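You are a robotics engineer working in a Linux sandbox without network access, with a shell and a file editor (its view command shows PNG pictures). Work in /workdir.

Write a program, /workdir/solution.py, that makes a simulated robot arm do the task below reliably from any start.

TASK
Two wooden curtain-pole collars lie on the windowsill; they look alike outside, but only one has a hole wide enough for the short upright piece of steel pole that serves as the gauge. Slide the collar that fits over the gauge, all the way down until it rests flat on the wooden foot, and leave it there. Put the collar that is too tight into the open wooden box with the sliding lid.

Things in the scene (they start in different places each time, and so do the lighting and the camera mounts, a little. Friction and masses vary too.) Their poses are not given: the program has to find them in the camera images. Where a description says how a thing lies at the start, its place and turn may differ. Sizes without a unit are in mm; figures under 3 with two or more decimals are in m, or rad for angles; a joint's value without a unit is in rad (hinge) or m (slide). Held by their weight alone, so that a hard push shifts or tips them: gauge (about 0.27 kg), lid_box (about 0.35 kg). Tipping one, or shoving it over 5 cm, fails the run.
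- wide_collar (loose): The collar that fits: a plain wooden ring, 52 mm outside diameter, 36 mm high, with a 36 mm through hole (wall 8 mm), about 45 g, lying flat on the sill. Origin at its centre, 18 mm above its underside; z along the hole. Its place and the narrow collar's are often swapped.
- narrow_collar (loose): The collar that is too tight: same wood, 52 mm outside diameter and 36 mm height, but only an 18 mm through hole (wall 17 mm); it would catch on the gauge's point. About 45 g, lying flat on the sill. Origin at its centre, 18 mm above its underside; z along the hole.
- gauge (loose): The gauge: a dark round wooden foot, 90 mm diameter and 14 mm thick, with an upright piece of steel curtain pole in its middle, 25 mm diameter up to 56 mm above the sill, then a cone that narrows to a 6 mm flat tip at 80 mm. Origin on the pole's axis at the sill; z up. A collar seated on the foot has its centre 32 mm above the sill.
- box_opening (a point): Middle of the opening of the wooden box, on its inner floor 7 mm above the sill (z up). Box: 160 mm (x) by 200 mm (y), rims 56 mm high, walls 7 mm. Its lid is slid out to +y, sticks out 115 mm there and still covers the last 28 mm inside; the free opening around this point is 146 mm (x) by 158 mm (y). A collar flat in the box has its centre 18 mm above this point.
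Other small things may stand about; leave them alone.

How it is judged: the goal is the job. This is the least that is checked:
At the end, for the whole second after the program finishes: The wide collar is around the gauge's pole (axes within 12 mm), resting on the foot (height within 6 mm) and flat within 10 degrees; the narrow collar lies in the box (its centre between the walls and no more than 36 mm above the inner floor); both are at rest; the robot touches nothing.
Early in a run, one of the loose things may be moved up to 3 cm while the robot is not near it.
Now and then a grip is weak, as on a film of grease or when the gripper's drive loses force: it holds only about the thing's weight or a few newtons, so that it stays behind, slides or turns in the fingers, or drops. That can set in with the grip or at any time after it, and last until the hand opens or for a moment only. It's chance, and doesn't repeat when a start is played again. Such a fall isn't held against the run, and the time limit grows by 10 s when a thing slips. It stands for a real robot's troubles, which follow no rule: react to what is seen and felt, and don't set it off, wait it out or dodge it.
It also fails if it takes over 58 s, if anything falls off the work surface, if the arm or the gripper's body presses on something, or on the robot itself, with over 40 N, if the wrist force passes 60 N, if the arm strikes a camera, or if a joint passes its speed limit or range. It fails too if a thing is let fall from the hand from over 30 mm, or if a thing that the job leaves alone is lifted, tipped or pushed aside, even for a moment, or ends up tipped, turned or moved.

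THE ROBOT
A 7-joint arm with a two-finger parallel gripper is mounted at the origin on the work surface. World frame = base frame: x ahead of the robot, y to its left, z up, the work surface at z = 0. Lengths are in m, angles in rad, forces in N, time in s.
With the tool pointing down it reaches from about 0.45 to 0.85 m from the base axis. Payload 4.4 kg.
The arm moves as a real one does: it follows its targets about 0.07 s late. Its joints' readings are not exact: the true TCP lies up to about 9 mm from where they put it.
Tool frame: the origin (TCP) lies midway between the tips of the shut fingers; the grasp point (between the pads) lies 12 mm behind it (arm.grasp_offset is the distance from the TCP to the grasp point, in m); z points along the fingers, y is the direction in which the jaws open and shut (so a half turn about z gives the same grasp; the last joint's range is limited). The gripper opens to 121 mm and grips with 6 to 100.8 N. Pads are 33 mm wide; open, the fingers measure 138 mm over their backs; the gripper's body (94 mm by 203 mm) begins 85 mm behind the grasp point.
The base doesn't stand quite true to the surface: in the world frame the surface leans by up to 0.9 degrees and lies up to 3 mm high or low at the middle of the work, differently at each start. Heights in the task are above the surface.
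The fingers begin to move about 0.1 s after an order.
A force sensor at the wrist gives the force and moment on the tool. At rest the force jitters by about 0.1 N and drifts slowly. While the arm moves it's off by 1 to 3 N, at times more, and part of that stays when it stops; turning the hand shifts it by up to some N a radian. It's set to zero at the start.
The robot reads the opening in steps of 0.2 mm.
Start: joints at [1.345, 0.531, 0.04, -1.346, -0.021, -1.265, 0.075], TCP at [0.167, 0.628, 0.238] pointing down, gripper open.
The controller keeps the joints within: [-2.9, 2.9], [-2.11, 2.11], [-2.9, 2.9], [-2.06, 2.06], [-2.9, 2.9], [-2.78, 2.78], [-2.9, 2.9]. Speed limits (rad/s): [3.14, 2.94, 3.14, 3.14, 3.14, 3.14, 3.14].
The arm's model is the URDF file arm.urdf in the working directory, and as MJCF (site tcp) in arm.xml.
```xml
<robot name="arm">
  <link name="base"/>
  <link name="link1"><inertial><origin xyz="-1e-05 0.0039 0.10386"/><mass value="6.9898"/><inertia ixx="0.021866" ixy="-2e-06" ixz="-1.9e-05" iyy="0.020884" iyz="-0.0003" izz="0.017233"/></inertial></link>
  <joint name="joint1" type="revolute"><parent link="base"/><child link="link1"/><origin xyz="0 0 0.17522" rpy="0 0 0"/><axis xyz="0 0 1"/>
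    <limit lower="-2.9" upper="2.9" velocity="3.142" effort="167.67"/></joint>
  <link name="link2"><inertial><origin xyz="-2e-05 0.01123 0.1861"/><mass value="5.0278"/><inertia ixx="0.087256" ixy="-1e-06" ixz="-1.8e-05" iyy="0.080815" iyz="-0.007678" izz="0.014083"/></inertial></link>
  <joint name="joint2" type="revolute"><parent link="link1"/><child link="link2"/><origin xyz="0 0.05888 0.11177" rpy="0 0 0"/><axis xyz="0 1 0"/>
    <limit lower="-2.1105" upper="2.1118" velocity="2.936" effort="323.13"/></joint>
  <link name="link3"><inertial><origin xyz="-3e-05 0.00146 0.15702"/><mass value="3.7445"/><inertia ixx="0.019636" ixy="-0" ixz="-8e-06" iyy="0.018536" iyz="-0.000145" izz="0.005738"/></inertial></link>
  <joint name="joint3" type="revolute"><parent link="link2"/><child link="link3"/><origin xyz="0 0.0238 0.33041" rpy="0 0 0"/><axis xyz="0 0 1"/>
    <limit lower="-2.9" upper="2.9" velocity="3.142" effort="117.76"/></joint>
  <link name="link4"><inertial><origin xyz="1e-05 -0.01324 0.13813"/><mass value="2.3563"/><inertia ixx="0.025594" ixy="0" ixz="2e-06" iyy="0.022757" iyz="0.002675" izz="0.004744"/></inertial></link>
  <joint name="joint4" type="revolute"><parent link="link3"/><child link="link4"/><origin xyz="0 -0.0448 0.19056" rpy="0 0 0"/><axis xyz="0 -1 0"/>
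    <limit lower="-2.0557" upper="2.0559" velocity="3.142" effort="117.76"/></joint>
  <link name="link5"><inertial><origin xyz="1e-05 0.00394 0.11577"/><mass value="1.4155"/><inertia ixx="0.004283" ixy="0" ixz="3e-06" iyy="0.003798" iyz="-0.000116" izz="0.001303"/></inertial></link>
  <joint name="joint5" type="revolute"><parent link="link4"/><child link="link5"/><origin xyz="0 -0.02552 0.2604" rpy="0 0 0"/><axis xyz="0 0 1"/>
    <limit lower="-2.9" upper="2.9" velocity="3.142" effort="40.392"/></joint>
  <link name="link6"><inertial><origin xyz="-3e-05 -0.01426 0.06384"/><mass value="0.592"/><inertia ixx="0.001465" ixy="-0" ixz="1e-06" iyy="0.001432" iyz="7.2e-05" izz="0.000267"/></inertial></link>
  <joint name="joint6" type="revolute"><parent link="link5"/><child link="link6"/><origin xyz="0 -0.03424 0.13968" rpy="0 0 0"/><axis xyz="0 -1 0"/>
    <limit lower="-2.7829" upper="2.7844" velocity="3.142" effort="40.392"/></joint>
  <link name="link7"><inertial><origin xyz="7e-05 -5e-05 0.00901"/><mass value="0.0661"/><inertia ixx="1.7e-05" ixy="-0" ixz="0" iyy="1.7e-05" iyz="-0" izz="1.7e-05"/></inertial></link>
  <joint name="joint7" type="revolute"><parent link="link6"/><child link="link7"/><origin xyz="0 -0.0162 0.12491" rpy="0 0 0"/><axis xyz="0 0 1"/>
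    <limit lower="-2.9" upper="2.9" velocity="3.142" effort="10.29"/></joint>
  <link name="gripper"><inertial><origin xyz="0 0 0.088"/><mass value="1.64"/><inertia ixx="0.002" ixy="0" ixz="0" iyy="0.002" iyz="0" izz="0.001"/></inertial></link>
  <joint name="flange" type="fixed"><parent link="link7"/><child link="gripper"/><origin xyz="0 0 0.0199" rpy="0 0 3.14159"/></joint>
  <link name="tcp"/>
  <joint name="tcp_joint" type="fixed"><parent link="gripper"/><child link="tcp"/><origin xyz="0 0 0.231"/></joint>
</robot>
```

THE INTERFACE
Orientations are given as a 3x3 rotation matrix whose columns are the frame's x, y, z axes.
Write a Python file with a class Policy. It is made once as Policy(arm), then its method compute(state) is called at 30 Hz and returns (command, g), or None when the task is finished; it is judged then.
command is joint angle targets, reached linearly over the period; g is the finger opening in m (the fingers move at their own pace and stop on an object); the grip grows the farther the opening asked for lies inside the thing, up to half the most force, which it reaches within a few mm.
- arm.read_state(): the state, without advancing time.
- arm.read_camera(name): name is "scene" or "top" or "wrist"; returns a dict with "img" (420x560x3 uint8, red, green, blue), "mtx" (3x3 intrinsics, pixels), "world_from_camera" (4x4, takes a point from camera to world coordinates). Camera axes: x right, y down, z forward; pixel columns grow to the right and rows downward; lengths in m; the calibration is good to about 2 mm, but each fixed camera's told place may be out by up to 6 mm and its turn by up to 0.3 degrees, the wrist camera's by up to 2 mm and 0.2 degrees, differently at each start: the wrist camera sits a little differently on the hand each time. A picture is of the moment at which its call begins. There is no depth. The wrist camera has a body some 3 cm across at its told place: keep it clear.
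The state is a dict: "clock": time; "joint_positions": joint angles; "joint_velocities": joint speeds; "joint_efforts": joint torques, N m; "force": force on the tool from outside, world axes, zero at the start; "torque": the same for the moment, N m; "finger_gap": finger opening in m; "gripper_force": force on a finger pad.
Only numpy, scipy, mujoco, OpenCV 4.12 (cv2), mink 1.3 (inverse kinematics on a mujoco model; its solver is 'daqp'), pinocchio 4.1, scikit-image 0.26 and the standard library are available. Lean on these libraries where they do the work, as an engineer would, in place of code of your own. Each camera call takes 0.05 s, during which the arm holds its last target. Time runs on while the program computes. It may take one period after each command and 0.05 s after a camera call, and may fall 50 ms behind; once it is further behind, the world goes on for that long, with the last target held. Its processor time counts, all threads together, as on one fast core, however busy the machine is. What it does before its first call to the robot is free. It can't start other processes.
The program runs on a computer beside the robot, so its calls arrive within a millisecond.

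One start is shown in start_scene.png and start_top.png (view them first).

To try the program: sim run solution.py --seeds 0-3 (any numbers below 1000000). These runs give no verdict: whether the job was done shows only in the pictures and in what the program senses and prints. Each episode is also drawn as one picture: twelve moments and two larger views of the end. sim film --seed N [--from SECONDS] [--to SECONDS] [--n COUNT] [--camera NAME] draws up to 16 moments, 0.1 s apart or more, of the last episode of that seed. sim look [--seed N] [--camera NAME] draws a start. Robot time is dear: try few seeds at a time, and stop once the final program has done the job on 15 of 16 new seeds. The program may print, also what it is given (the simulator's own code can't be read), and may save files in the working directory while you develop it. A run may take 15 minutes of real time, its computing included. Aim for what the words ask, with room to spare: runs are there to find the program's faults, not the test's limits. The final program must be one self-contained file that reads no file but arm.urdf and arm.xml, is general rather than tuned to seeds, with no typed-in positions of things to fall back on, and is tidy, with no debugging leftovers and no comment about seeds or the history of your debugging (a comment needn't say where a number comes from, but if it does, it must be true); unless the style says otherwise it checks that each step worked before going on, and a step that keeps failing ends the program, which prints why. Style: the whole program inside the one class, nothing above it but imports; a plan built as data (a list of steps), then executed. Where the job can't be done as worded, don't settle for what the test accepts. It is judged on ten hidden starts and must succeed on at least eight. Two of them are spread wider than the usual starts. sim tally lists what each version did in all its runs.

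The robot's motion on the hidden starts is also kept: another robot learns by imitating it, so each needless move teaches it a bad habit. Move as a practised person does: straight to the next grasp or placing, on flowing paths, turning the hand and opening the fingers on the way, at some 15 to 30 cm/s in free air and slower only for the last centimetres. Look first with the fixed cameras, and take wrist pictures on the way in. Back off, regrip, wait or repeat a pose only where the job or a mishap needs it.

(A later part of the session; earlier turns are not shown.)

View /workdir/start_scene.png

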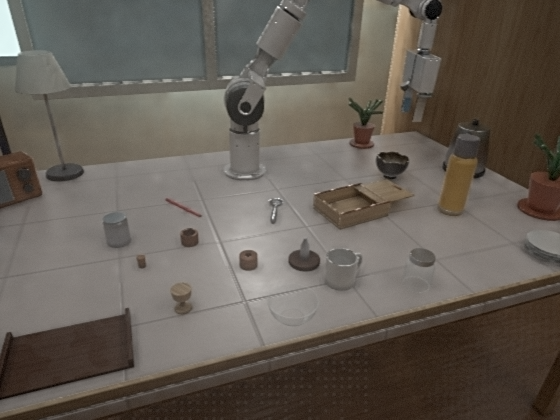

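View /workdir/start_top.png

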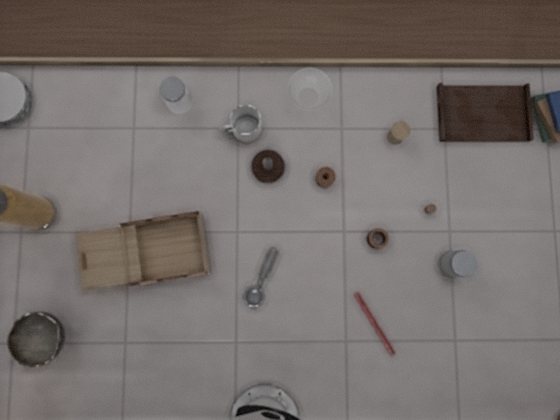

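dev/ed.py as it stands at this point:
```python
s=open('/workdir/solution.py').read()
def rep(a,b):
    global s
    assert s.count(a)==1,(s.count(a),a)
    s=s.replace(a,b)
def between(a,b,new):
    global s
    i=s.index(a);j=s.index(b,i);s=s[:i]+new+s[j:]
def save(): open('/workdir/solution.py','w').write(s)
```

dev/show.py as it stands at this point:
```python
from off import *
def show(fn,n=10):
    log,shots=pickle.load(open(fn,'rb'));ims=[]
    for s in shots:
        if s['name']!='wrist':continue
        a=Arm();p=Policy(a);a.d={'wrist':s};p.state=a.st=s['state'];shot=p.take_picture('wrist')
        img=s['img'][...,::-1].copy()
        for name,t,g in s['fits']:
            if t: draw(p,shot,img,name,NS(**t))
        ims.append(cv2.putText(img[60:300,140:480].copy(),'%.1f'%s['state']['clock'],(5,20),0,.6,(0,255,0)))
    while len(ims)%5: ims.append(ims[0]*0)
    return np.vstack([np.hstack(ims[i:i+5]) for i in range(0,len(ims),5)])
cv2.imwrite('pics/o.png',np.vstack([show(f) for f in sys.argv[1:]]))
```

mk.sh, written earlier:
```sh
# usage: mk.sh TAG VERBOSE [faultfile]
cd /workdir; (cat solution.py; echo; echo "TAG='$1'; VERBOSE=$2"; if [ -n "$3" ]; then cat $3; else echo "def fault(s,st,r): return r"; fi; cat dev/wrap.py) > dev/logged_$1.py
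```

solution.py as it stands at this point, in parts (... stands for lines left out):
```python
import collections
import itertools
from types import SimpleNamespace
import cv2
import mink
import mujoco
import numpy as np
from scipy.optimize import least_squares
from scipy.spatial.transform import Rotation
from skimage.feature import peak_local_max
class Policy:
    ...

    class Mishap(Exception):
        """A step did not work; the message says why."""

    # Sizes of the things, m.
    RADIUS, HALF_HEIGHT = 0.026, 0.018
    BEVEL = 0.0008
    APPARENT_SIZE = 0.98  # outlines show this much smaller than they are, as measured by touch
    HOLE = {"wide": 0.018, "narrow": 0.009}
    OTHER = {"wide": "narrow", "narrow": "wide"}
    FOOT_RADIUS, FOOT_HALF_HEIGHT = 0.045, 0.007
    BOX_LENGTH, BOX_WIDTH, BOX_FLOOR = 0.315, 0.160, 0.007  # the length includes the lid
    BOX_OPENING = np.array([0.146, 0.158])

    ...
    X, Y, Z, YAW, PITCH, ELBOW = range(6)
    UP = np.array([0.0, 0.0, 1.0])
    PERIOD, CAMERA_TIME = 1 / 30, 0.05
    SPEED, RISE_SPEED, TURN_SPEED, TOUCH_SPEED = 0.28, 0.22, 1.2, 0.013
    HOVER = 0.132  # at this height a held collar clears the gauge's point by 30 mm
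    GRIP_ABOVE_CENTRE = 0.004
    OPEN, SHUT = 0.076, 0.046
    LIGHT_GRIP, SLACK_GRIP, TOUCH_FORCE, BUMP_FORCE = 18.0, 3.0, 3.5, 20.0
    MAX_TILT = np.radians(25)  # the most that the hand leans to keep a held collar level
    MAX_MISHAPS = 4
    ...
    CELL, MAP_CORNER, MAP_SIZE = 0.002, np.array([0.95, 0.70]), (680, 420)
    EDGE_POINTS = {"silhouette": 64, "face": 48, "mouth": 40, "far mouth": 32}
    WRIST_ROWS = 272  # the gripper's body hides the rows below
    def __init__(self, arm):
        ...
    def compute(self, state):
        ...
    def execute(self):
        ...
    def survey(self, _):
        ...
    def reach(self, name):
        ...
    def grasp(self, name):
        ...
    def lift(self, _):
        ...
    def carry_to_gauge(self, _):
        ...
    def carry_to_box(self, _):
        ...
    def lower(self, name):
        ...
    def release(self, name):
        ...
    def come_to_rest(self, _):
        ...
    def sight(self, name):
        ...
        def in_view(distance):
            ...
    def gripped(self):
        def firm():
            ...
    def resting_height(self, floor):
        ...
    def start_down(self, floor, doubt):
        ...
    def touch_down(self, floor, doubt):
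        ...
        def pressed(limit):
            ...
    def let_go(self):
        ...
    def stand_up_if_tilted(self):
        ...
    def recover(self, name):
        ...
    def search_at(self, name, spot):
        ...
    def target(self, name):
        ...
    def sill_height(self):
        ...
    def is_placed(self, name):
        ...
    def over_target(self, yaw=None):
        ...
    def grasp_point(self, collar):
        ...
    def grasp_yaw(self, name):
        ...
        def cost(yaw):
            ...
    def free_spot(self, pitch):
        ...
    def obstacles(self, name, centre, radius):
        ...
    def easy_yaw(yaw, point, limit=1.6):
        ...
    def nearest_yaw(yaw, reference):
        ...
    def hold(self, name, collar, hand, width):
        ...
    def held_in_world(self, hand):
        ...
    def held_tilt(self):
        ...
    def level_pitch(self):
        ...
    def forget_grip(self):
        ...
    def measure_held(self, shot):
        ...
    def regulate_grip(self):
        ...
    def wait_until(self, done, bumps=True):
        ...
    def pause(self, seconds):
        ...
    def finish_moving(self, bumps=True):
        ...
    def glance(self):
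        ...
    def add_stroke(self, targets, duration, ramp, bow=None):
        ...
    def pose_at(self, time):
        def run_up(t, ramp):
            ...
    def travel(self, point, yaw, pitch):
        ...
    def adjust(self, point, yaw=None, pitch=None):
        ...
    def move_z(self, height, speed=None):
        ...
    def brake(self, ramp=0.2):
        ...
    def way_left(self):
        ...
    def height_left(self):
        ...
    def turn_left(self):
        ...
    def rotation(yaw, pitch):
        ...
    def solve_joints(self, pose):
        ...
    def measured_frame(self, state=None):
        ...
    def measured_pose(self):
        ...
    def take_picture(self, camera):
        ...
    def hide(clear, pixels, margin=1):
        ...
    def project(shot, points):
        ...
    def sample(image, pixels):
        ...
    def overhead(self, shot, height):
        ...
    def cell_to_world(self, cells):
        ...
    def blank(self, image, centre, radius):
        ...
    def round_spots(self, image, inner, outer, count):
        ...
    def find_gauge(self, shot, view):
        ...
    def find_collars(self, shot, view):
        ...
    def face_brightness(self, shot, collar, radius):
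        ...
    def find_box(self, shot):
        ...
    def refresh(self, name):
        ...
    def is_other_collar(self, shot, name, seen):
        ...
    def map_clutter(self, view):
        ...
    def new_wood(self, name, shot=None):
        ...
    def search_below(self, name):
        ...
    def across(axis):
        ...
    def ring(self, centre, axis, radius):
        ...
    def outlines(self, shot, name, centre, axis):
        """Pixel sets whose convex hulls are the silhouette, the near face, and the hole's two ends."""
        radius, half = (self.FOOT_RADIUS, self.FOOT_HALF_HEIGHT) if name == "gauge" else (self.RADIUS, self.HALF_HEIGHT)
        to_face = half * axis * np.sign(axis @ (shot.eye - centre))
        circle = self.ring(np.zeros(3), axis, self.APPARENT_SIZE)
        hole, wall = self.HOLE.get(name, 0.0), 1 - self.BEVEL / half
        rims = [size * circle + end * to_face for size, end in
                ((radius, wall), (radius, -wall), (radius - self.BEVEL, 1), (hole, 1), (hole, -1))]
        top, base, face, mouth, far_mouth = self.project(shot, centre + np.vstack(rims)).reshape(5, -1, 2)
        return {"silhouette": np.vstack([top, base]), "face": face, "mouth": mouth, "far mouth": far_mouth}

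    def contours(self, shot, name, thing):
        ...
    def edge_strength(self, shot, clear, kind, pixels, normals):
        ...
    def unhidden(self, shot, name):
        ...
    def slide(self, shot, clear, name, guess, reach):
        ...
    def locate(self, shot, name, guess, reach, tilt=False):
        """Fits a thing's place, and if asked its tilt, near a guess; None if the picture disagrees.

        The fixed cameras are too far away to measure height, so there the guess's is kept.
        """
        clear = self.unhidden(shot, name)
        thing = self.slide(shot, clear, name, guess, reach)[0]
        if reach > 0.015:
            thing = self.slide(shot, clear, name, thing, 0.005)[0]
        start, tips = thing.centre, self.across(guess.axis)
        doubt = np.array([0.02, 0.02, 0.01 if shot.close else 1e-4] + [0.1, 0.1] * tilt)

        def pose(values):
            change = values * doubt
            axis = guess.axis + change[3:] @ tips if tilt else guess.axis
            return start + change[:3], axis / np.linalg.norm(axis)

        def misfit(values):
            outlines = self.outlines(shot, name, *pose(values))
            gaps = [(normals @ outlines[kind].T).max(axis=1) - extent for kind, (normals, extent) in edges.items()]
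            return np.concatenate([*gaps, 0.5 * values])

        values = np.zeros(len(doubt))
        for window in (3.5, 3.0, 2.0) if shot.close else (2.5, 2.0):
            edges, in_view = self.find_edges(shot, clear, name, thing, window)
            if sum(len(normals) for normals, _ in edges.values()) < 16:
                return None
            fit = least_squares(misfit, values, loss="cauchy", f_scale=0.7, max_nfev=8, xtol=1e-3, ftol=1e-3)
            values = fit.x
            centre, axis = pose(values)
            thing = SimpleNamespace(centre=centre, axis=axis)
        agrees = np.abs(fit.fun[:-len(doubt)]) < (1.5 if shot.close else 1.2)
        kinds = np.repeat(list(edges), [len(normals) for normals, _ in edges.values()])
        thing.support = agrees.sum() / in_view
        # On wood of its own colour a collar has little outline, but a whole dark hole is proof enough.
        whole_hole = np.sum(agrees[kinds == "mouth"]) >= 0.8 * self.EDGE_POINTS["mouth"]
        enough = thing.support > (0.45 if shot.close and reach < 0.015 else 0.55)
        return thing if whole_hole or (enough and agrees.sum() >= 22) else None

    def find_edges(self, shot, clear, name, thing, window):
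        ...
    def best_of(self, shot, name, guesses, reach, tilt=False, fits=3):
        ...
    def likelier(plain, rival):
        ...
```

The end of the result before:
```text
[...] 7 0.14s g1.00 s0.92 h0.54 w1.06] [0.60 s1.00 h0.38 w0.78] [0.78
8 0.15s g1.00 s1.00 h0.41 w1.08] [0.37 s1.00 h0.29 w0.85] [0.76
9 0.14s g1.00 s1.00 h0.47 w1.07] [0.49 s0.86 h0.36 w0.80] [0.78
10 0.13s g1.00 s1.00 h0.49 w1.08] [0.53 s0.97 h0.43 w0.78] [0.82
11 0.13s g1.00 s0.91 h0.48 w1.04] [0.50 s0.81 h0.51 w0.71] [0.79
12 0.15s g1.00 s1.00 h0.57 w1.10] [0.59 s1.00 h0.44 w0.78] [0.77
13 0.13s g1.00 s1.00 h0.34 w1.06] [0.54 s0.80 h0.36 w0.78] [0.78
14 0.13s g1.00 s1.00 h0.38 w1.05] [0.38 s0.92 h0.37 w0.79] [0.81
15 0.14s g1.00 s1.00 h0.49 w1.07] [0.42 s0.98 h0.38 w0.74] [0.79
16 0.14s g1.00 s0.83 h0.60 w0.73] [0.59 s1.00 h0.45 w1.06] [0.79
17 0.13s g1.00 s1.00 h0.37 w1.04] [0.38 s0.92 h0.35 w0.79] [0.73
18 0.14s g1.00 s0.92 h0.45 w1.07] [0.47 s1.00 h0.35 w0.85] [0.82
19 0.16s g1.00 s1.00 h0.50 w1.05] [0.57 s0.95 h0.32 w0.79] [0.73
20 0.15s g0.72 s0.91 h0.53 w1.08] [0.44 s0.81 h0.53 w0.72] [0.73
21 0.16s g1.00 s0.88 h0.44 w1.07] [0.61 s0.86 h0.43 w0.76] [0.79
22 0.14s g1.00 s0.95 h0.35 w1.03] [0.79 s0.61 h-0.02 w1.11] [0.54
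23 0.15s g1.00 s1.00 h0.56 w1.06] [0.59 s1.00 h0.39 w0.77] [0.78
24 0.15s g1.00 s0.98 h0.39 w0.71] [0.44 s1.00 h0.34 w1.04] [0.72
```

```bash
cd /workdir/dev; python3 - <<'E'
from ed import *
rep('self.ring(np.zeros(3), axis, self.APPARENT_SIZE)','self.ring(np.zeros(3), axis, self.APPARENT_SIZE if shot.close else 1.0)')
rep('# outlines show this much smaller than they are, as measured by touch','# outlines look this much smaller from the wrist, as measured by touch')
rep('< (1.5 if shot.close else 1.2)','< 1.5')
save()
E
cd ..; cat > dev/fbase.py <<'E'
def fault(s,st,r):
    if not hasattr(s,'todo'): s.todo=list(FAULTS); s.until=0
    if s.todo and s.held is not None and s.held.name==s.todo[0][0]:
        z=s.measured_pose(); d=np.linalg.norm((s.target(s.held.name)-z[:3])[:2])
        if s.todo[0][1](z[2],d): s.until=st['clock']+s.todo.pop(0)[2]; print('   %.2f INJECT'%st['clock'],z)
    return (r[0],0.057) if st['clock']<s.until else r
E
(echo "FAULTS=[('wide',lambda z,d:True,.55),('wide',lambda z,d:z>.12 and d<.12,.2),('narrow',lambda z,d:z>.12 and d<.3,.2),('narrow',lambda z,d:d<.07,.2)]"; cat dev/fbase.py) > dev/f1.py
(echo "FAULTS=[('wide',lambda z,d:z>.12 and d<.05,.2),('narrow',lambda z,d:d<.13,.2)]"; cat dev/fbase.py) > dev/f2.py
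sh dev/mk.sh c 0 dev/f1.py; sh dev/mk.sh d 0 dev/f2.py; sim run dev/logged_c.py --seeds 10-12;  sim run dev/logged_d.py --seeds 13-15
```

```text
seed 10: ran (20.87 s, 0.17 s of it while the program computed)
  peaks (forces smoothed over 0.04 s; joint_speed as a share of its limit): {'wrist_N': 15.14, 'joint_speed': 0.35}
  printed:
       4.90 INJECT [ 0.4891 -0.2245  0.0283 -0.1325  0.0008 -0.2555]
       5.03 weak grip 0.0 N
       5.60 INJECT [ 0.4909 -0.2124  0.1233 -0.1372  0.0047 -0.2549]
    5.7 s, carry_to_gauge wide: the collar slipped from the fingers
       10.68 touch err -2.3 mm F 9.8 grip 18.1 [-0.0004 -0.0007  0.0047] floor 0.0213
       14.13 INJECT [ 0.5934 -0.1489  0.1353 -0.2307  0.0032 -0.2549]
       14.27 weak grip 0.0 N
    14.6 s, carry_to_box narrow: the collar slipped from the fingers
       18.03 INJECT [ 0.5957  0.0821  0.1398  0.051   0.0037 -0.2548]
       18.33 weak grip 0.0 N
    18.5 s, lower narrow: the collar slipped from the fingers
    Done at 19.4 s: the wide collar is on the gauge, the narrow one in the box.
        /workdir/data/c_27569.pkl
seed 11: ran (36.84 s, 0.47 s of it while the program computed)
  peaks (forces smoothed over 0.04 s; joint_speed as a share of its limit): {'wrist_N': 16.59, 'joint_speed': 0.51}
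  printed:
       5.53 INJECT [ 0.389  -0.2837  0.0217 -0.5384  0.0006 -0.5755]
       5.67 weak grip 0.0 N
    6.3 s, carry_to_gauge wide: the collar slipped from the fingers
       9.77 INJECT [ 0.4547 -0.1568  0.1333 -0.5325  0.0025 -0.5754]
       9.90 weak grip 0.0 N
    10.3 s, lower wide: the collar slipped from the fingers
       17.15 touch err 1.8 mm F 5.3 grip 18.0 [-0.0009  0.      0.0048] floor -0.0030
    19.2 s, carry_to_gauge wide: the collar sat crooked in the fingers and was set down for a new grip
       24.82 touch err -4.4 mm F 11.7 grip 17.8 [-0.0005  0.0011  0.0045] floor 0.0166
       29.93 INJECT [ 0.5465 -0.087   0.1345  0.4071  0.0007 -0.5762]
       30.07 weak grip 0.0 N
    30.4 s, carry_to_box narrow: the collar slipped from the fingers
       33.77 INJECT [ 0.5598  0.1564  0.135  -0.0264 -0.0002 -0.5758]
       34.13 weak grip 0.0 N
    34.3 s, lower narrow: the collar slipped from the fingers
    Done at 35.2 s: the wide collar is on the gauge, the narrow one in the box.
        /workdir/data/c_95307.pkl
seed 12: ran (36.77 s, 0.27 s of it while the program computed)
  peaks (forces smoothed over 0.04 s; joint_speed as a share of its limit): {'wrist_N': 14.68, 'joint_speed': 0.43}
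  printed:
       4.96 INJECT [ 0.5946 -0.2246  0.0334  0.2385  0.0003 -0.1501]
       5.09 weak grip 0.0 N
    5.8 s, carry_to_gauge wide: the collar slipped from the fingers
       9.16 INJECT [ 0.5795 -0.061   0.1332  0.1386  0.0007 -0.1499]
       9.34 weak grip 0.0 N
    9.6 s, lower wide: the collar slipped from the fingers
       15.59 touch err 6.2 mm F 3.5 grip 20.2 [-0.0004  0.      0.0046] floor 0.0063
    17.6 s, carry_to_gauge wide: the collar sat crooked in the fingers and was set down for a new grip
       23.89 touch err -1.4 mm F 12.0 grip 17.7 [0.0001 0.0002 0.0044] floor 0.0239
       29.04 INJECT [ 0.4791  0.0461  0.1382  0.9954  0.0009 -0.15  ]
       29.18 weak grip 0.0 N
    29.5 s, carry_to_box narrow: the collar slipped from the fingers
       33.91 INJECT [ 0.4591  0.2739  0.141  -0.1709  0.0026 -0.1499]
       34.24 weak grip 0.0 N
    34.4 s, lower narrow: the collar slipped from the fingers
    Done at 35.4 s: the wide collar is on the gauge, the narrow one in the box.
        /workdir/data/c_44701.pkl
seed 10 drawn, picture: /workdir/pics/film_44_10.png
seed 11 drawn, picture: /workdir/pics/film_44_11.png
seed 12 drawn, picture: /workdir/pics/film_44_12.png
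3 run
seed 13: ran (14.79 s, 0.31 s of it while the program computed)
  peaks (forces smoothed over 0.04 s; joint_speed as a share of its limit): {'wrist_N': 6.27, 'joint_speed': 0.31}
  printed:
       6.33 INJECT [ 0.4901 -0.1343  0.1329 -0.3335  0.0007 -0.653 ]
       6.70 weak grip 0.0 N
    6.9 s, lower wide: the collar slipped from the fingers
       10.58 weak grip 21.2 N
       12.42 INJECT [ 0.5698  0.2534  0.1397 -0.3717  0.0006 -0.6538]
       12.55 weak grip 0.0 N
    12.8 s, lower narrow: the collar slipped from the fingers
    Done at 13.2 s: the wide collar is on the gauge, the narrow one in the box.
        /workdir/data/d_60211.pkl
seed 14: ran (15.91 s, 0.56 s of it while the program computed)
  peaks (forces smoothed over 0.04 s; joint_speed as a share of its limit): {'wrist_N': 5.69, 'joint_speed': 0.38}
  printed:
       6.51 INJECT [ 0.5717 -0.1496  0.1343 -0.5566  0.0015 -0.323 ]
       6.84 weak grip 0.0 N
    7.0 s, lower wide: the collar slipped from the fingers
       11.95 INJECT [ 0.5924  0.0813  0.141  -0.6756  0.0021 -0.3236]
       12.08 weak grip 0.0 N
    12.4 s, lower narrow: the collar slipped from the fingers
    Done at 14.3 s: the wide collar is on the gauge, the narrow one in the box.
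        /workdir/data/d_97452.pkl
seed 15: ran (14.04 s, 0.41 s of it while the program computed)
  peaks (forces smoothed over 0.04 s; joint_speed as a share of its limit): {'wrist_N': 5.09, 'joint_speed': 0.21}
  printed:
       5.66 INJECT [ 0.4656 -0.006   0.1333  0.1306  0.0019 -0.6327]
       6.01 weak grip 0.0 N
    6.0 s, lower wide: the collar is no longer in line with the pole
    6.2 s, carry_to_gauge wide: the collar slipped from the fingers
       9.85 weak grip 23.1 N
       11.08 INJECT [ 0.5974  0.0015  0.1365 -0.4543  0.0031 -0.6325]
    11.5 s, lower narrow: the collar slipped from the fingers
    Done at 12.4 s: the wide collar is on the gauge, the narrow one in the box.
        /workdir/data/d_5697.pkl
seed 13 drawn, picture: /workdir/pics/film_47_13.png
seed 14 drawn, picture: /workdir/pics/film_47_14.png
seed 15 drawn, picture: /workdir/pics/film_47_15.png
3 run
```

View /workdir/pics/film_44_11.png

```bash
cd /workdir; cat > dev/ends.py <<'E'
import cv2,sys,numpy as np
ims=[]
for f in sys.argv[1:]:
    im=cv2.imread(f);e=cv2.resize(im[675:],None,fx=.8,fy=.8,interpolation=cv2.INTER_AREA);ims.append(cv2.putText(e,f.split('/')[-1],(5,345),0,.7,(0,255,0),2))
if len(ims)%2: ims.append(ims[0]*0)
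cv2.imwrite('pics/e.png',np.vstack([np.hstack(ims[i:i+2]) for i in range(0,len(ims),2)]))
E
python3 dev/ends.py pics/film_44_1[02].png pics/film_47_*.png; python3 dev/show.py data/c_95307.pkl data/c_44701.pkl; sim film --seed 11 --from 9.6 --to 20 --n 16
```

View /workdir/pics/e.png

View /workdir/pics/o.png

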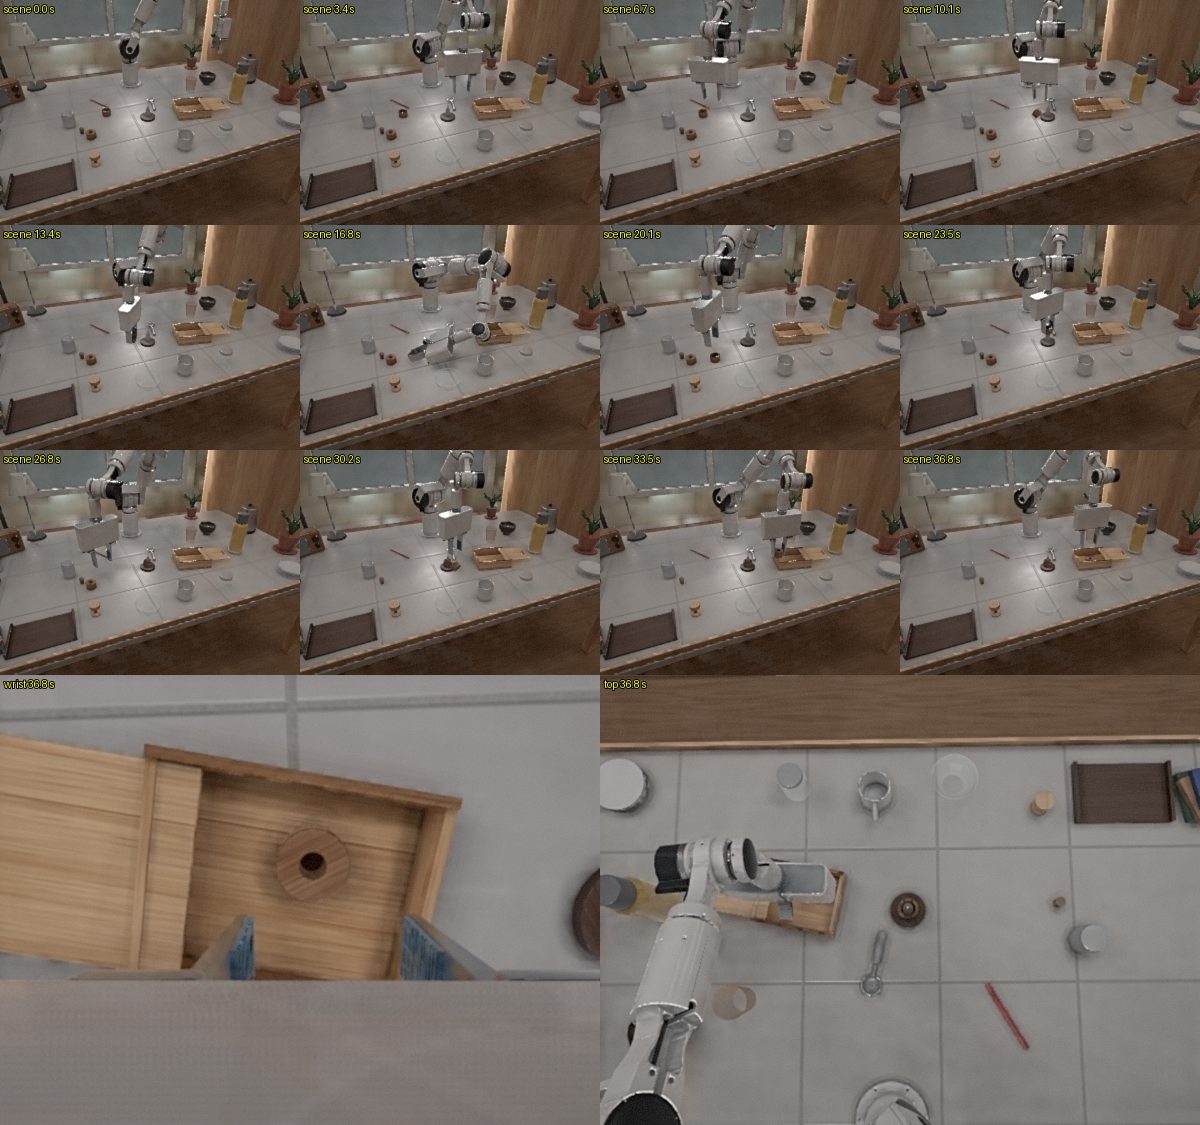

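```text
picture: /workdir/pics/part_0_11.png
```

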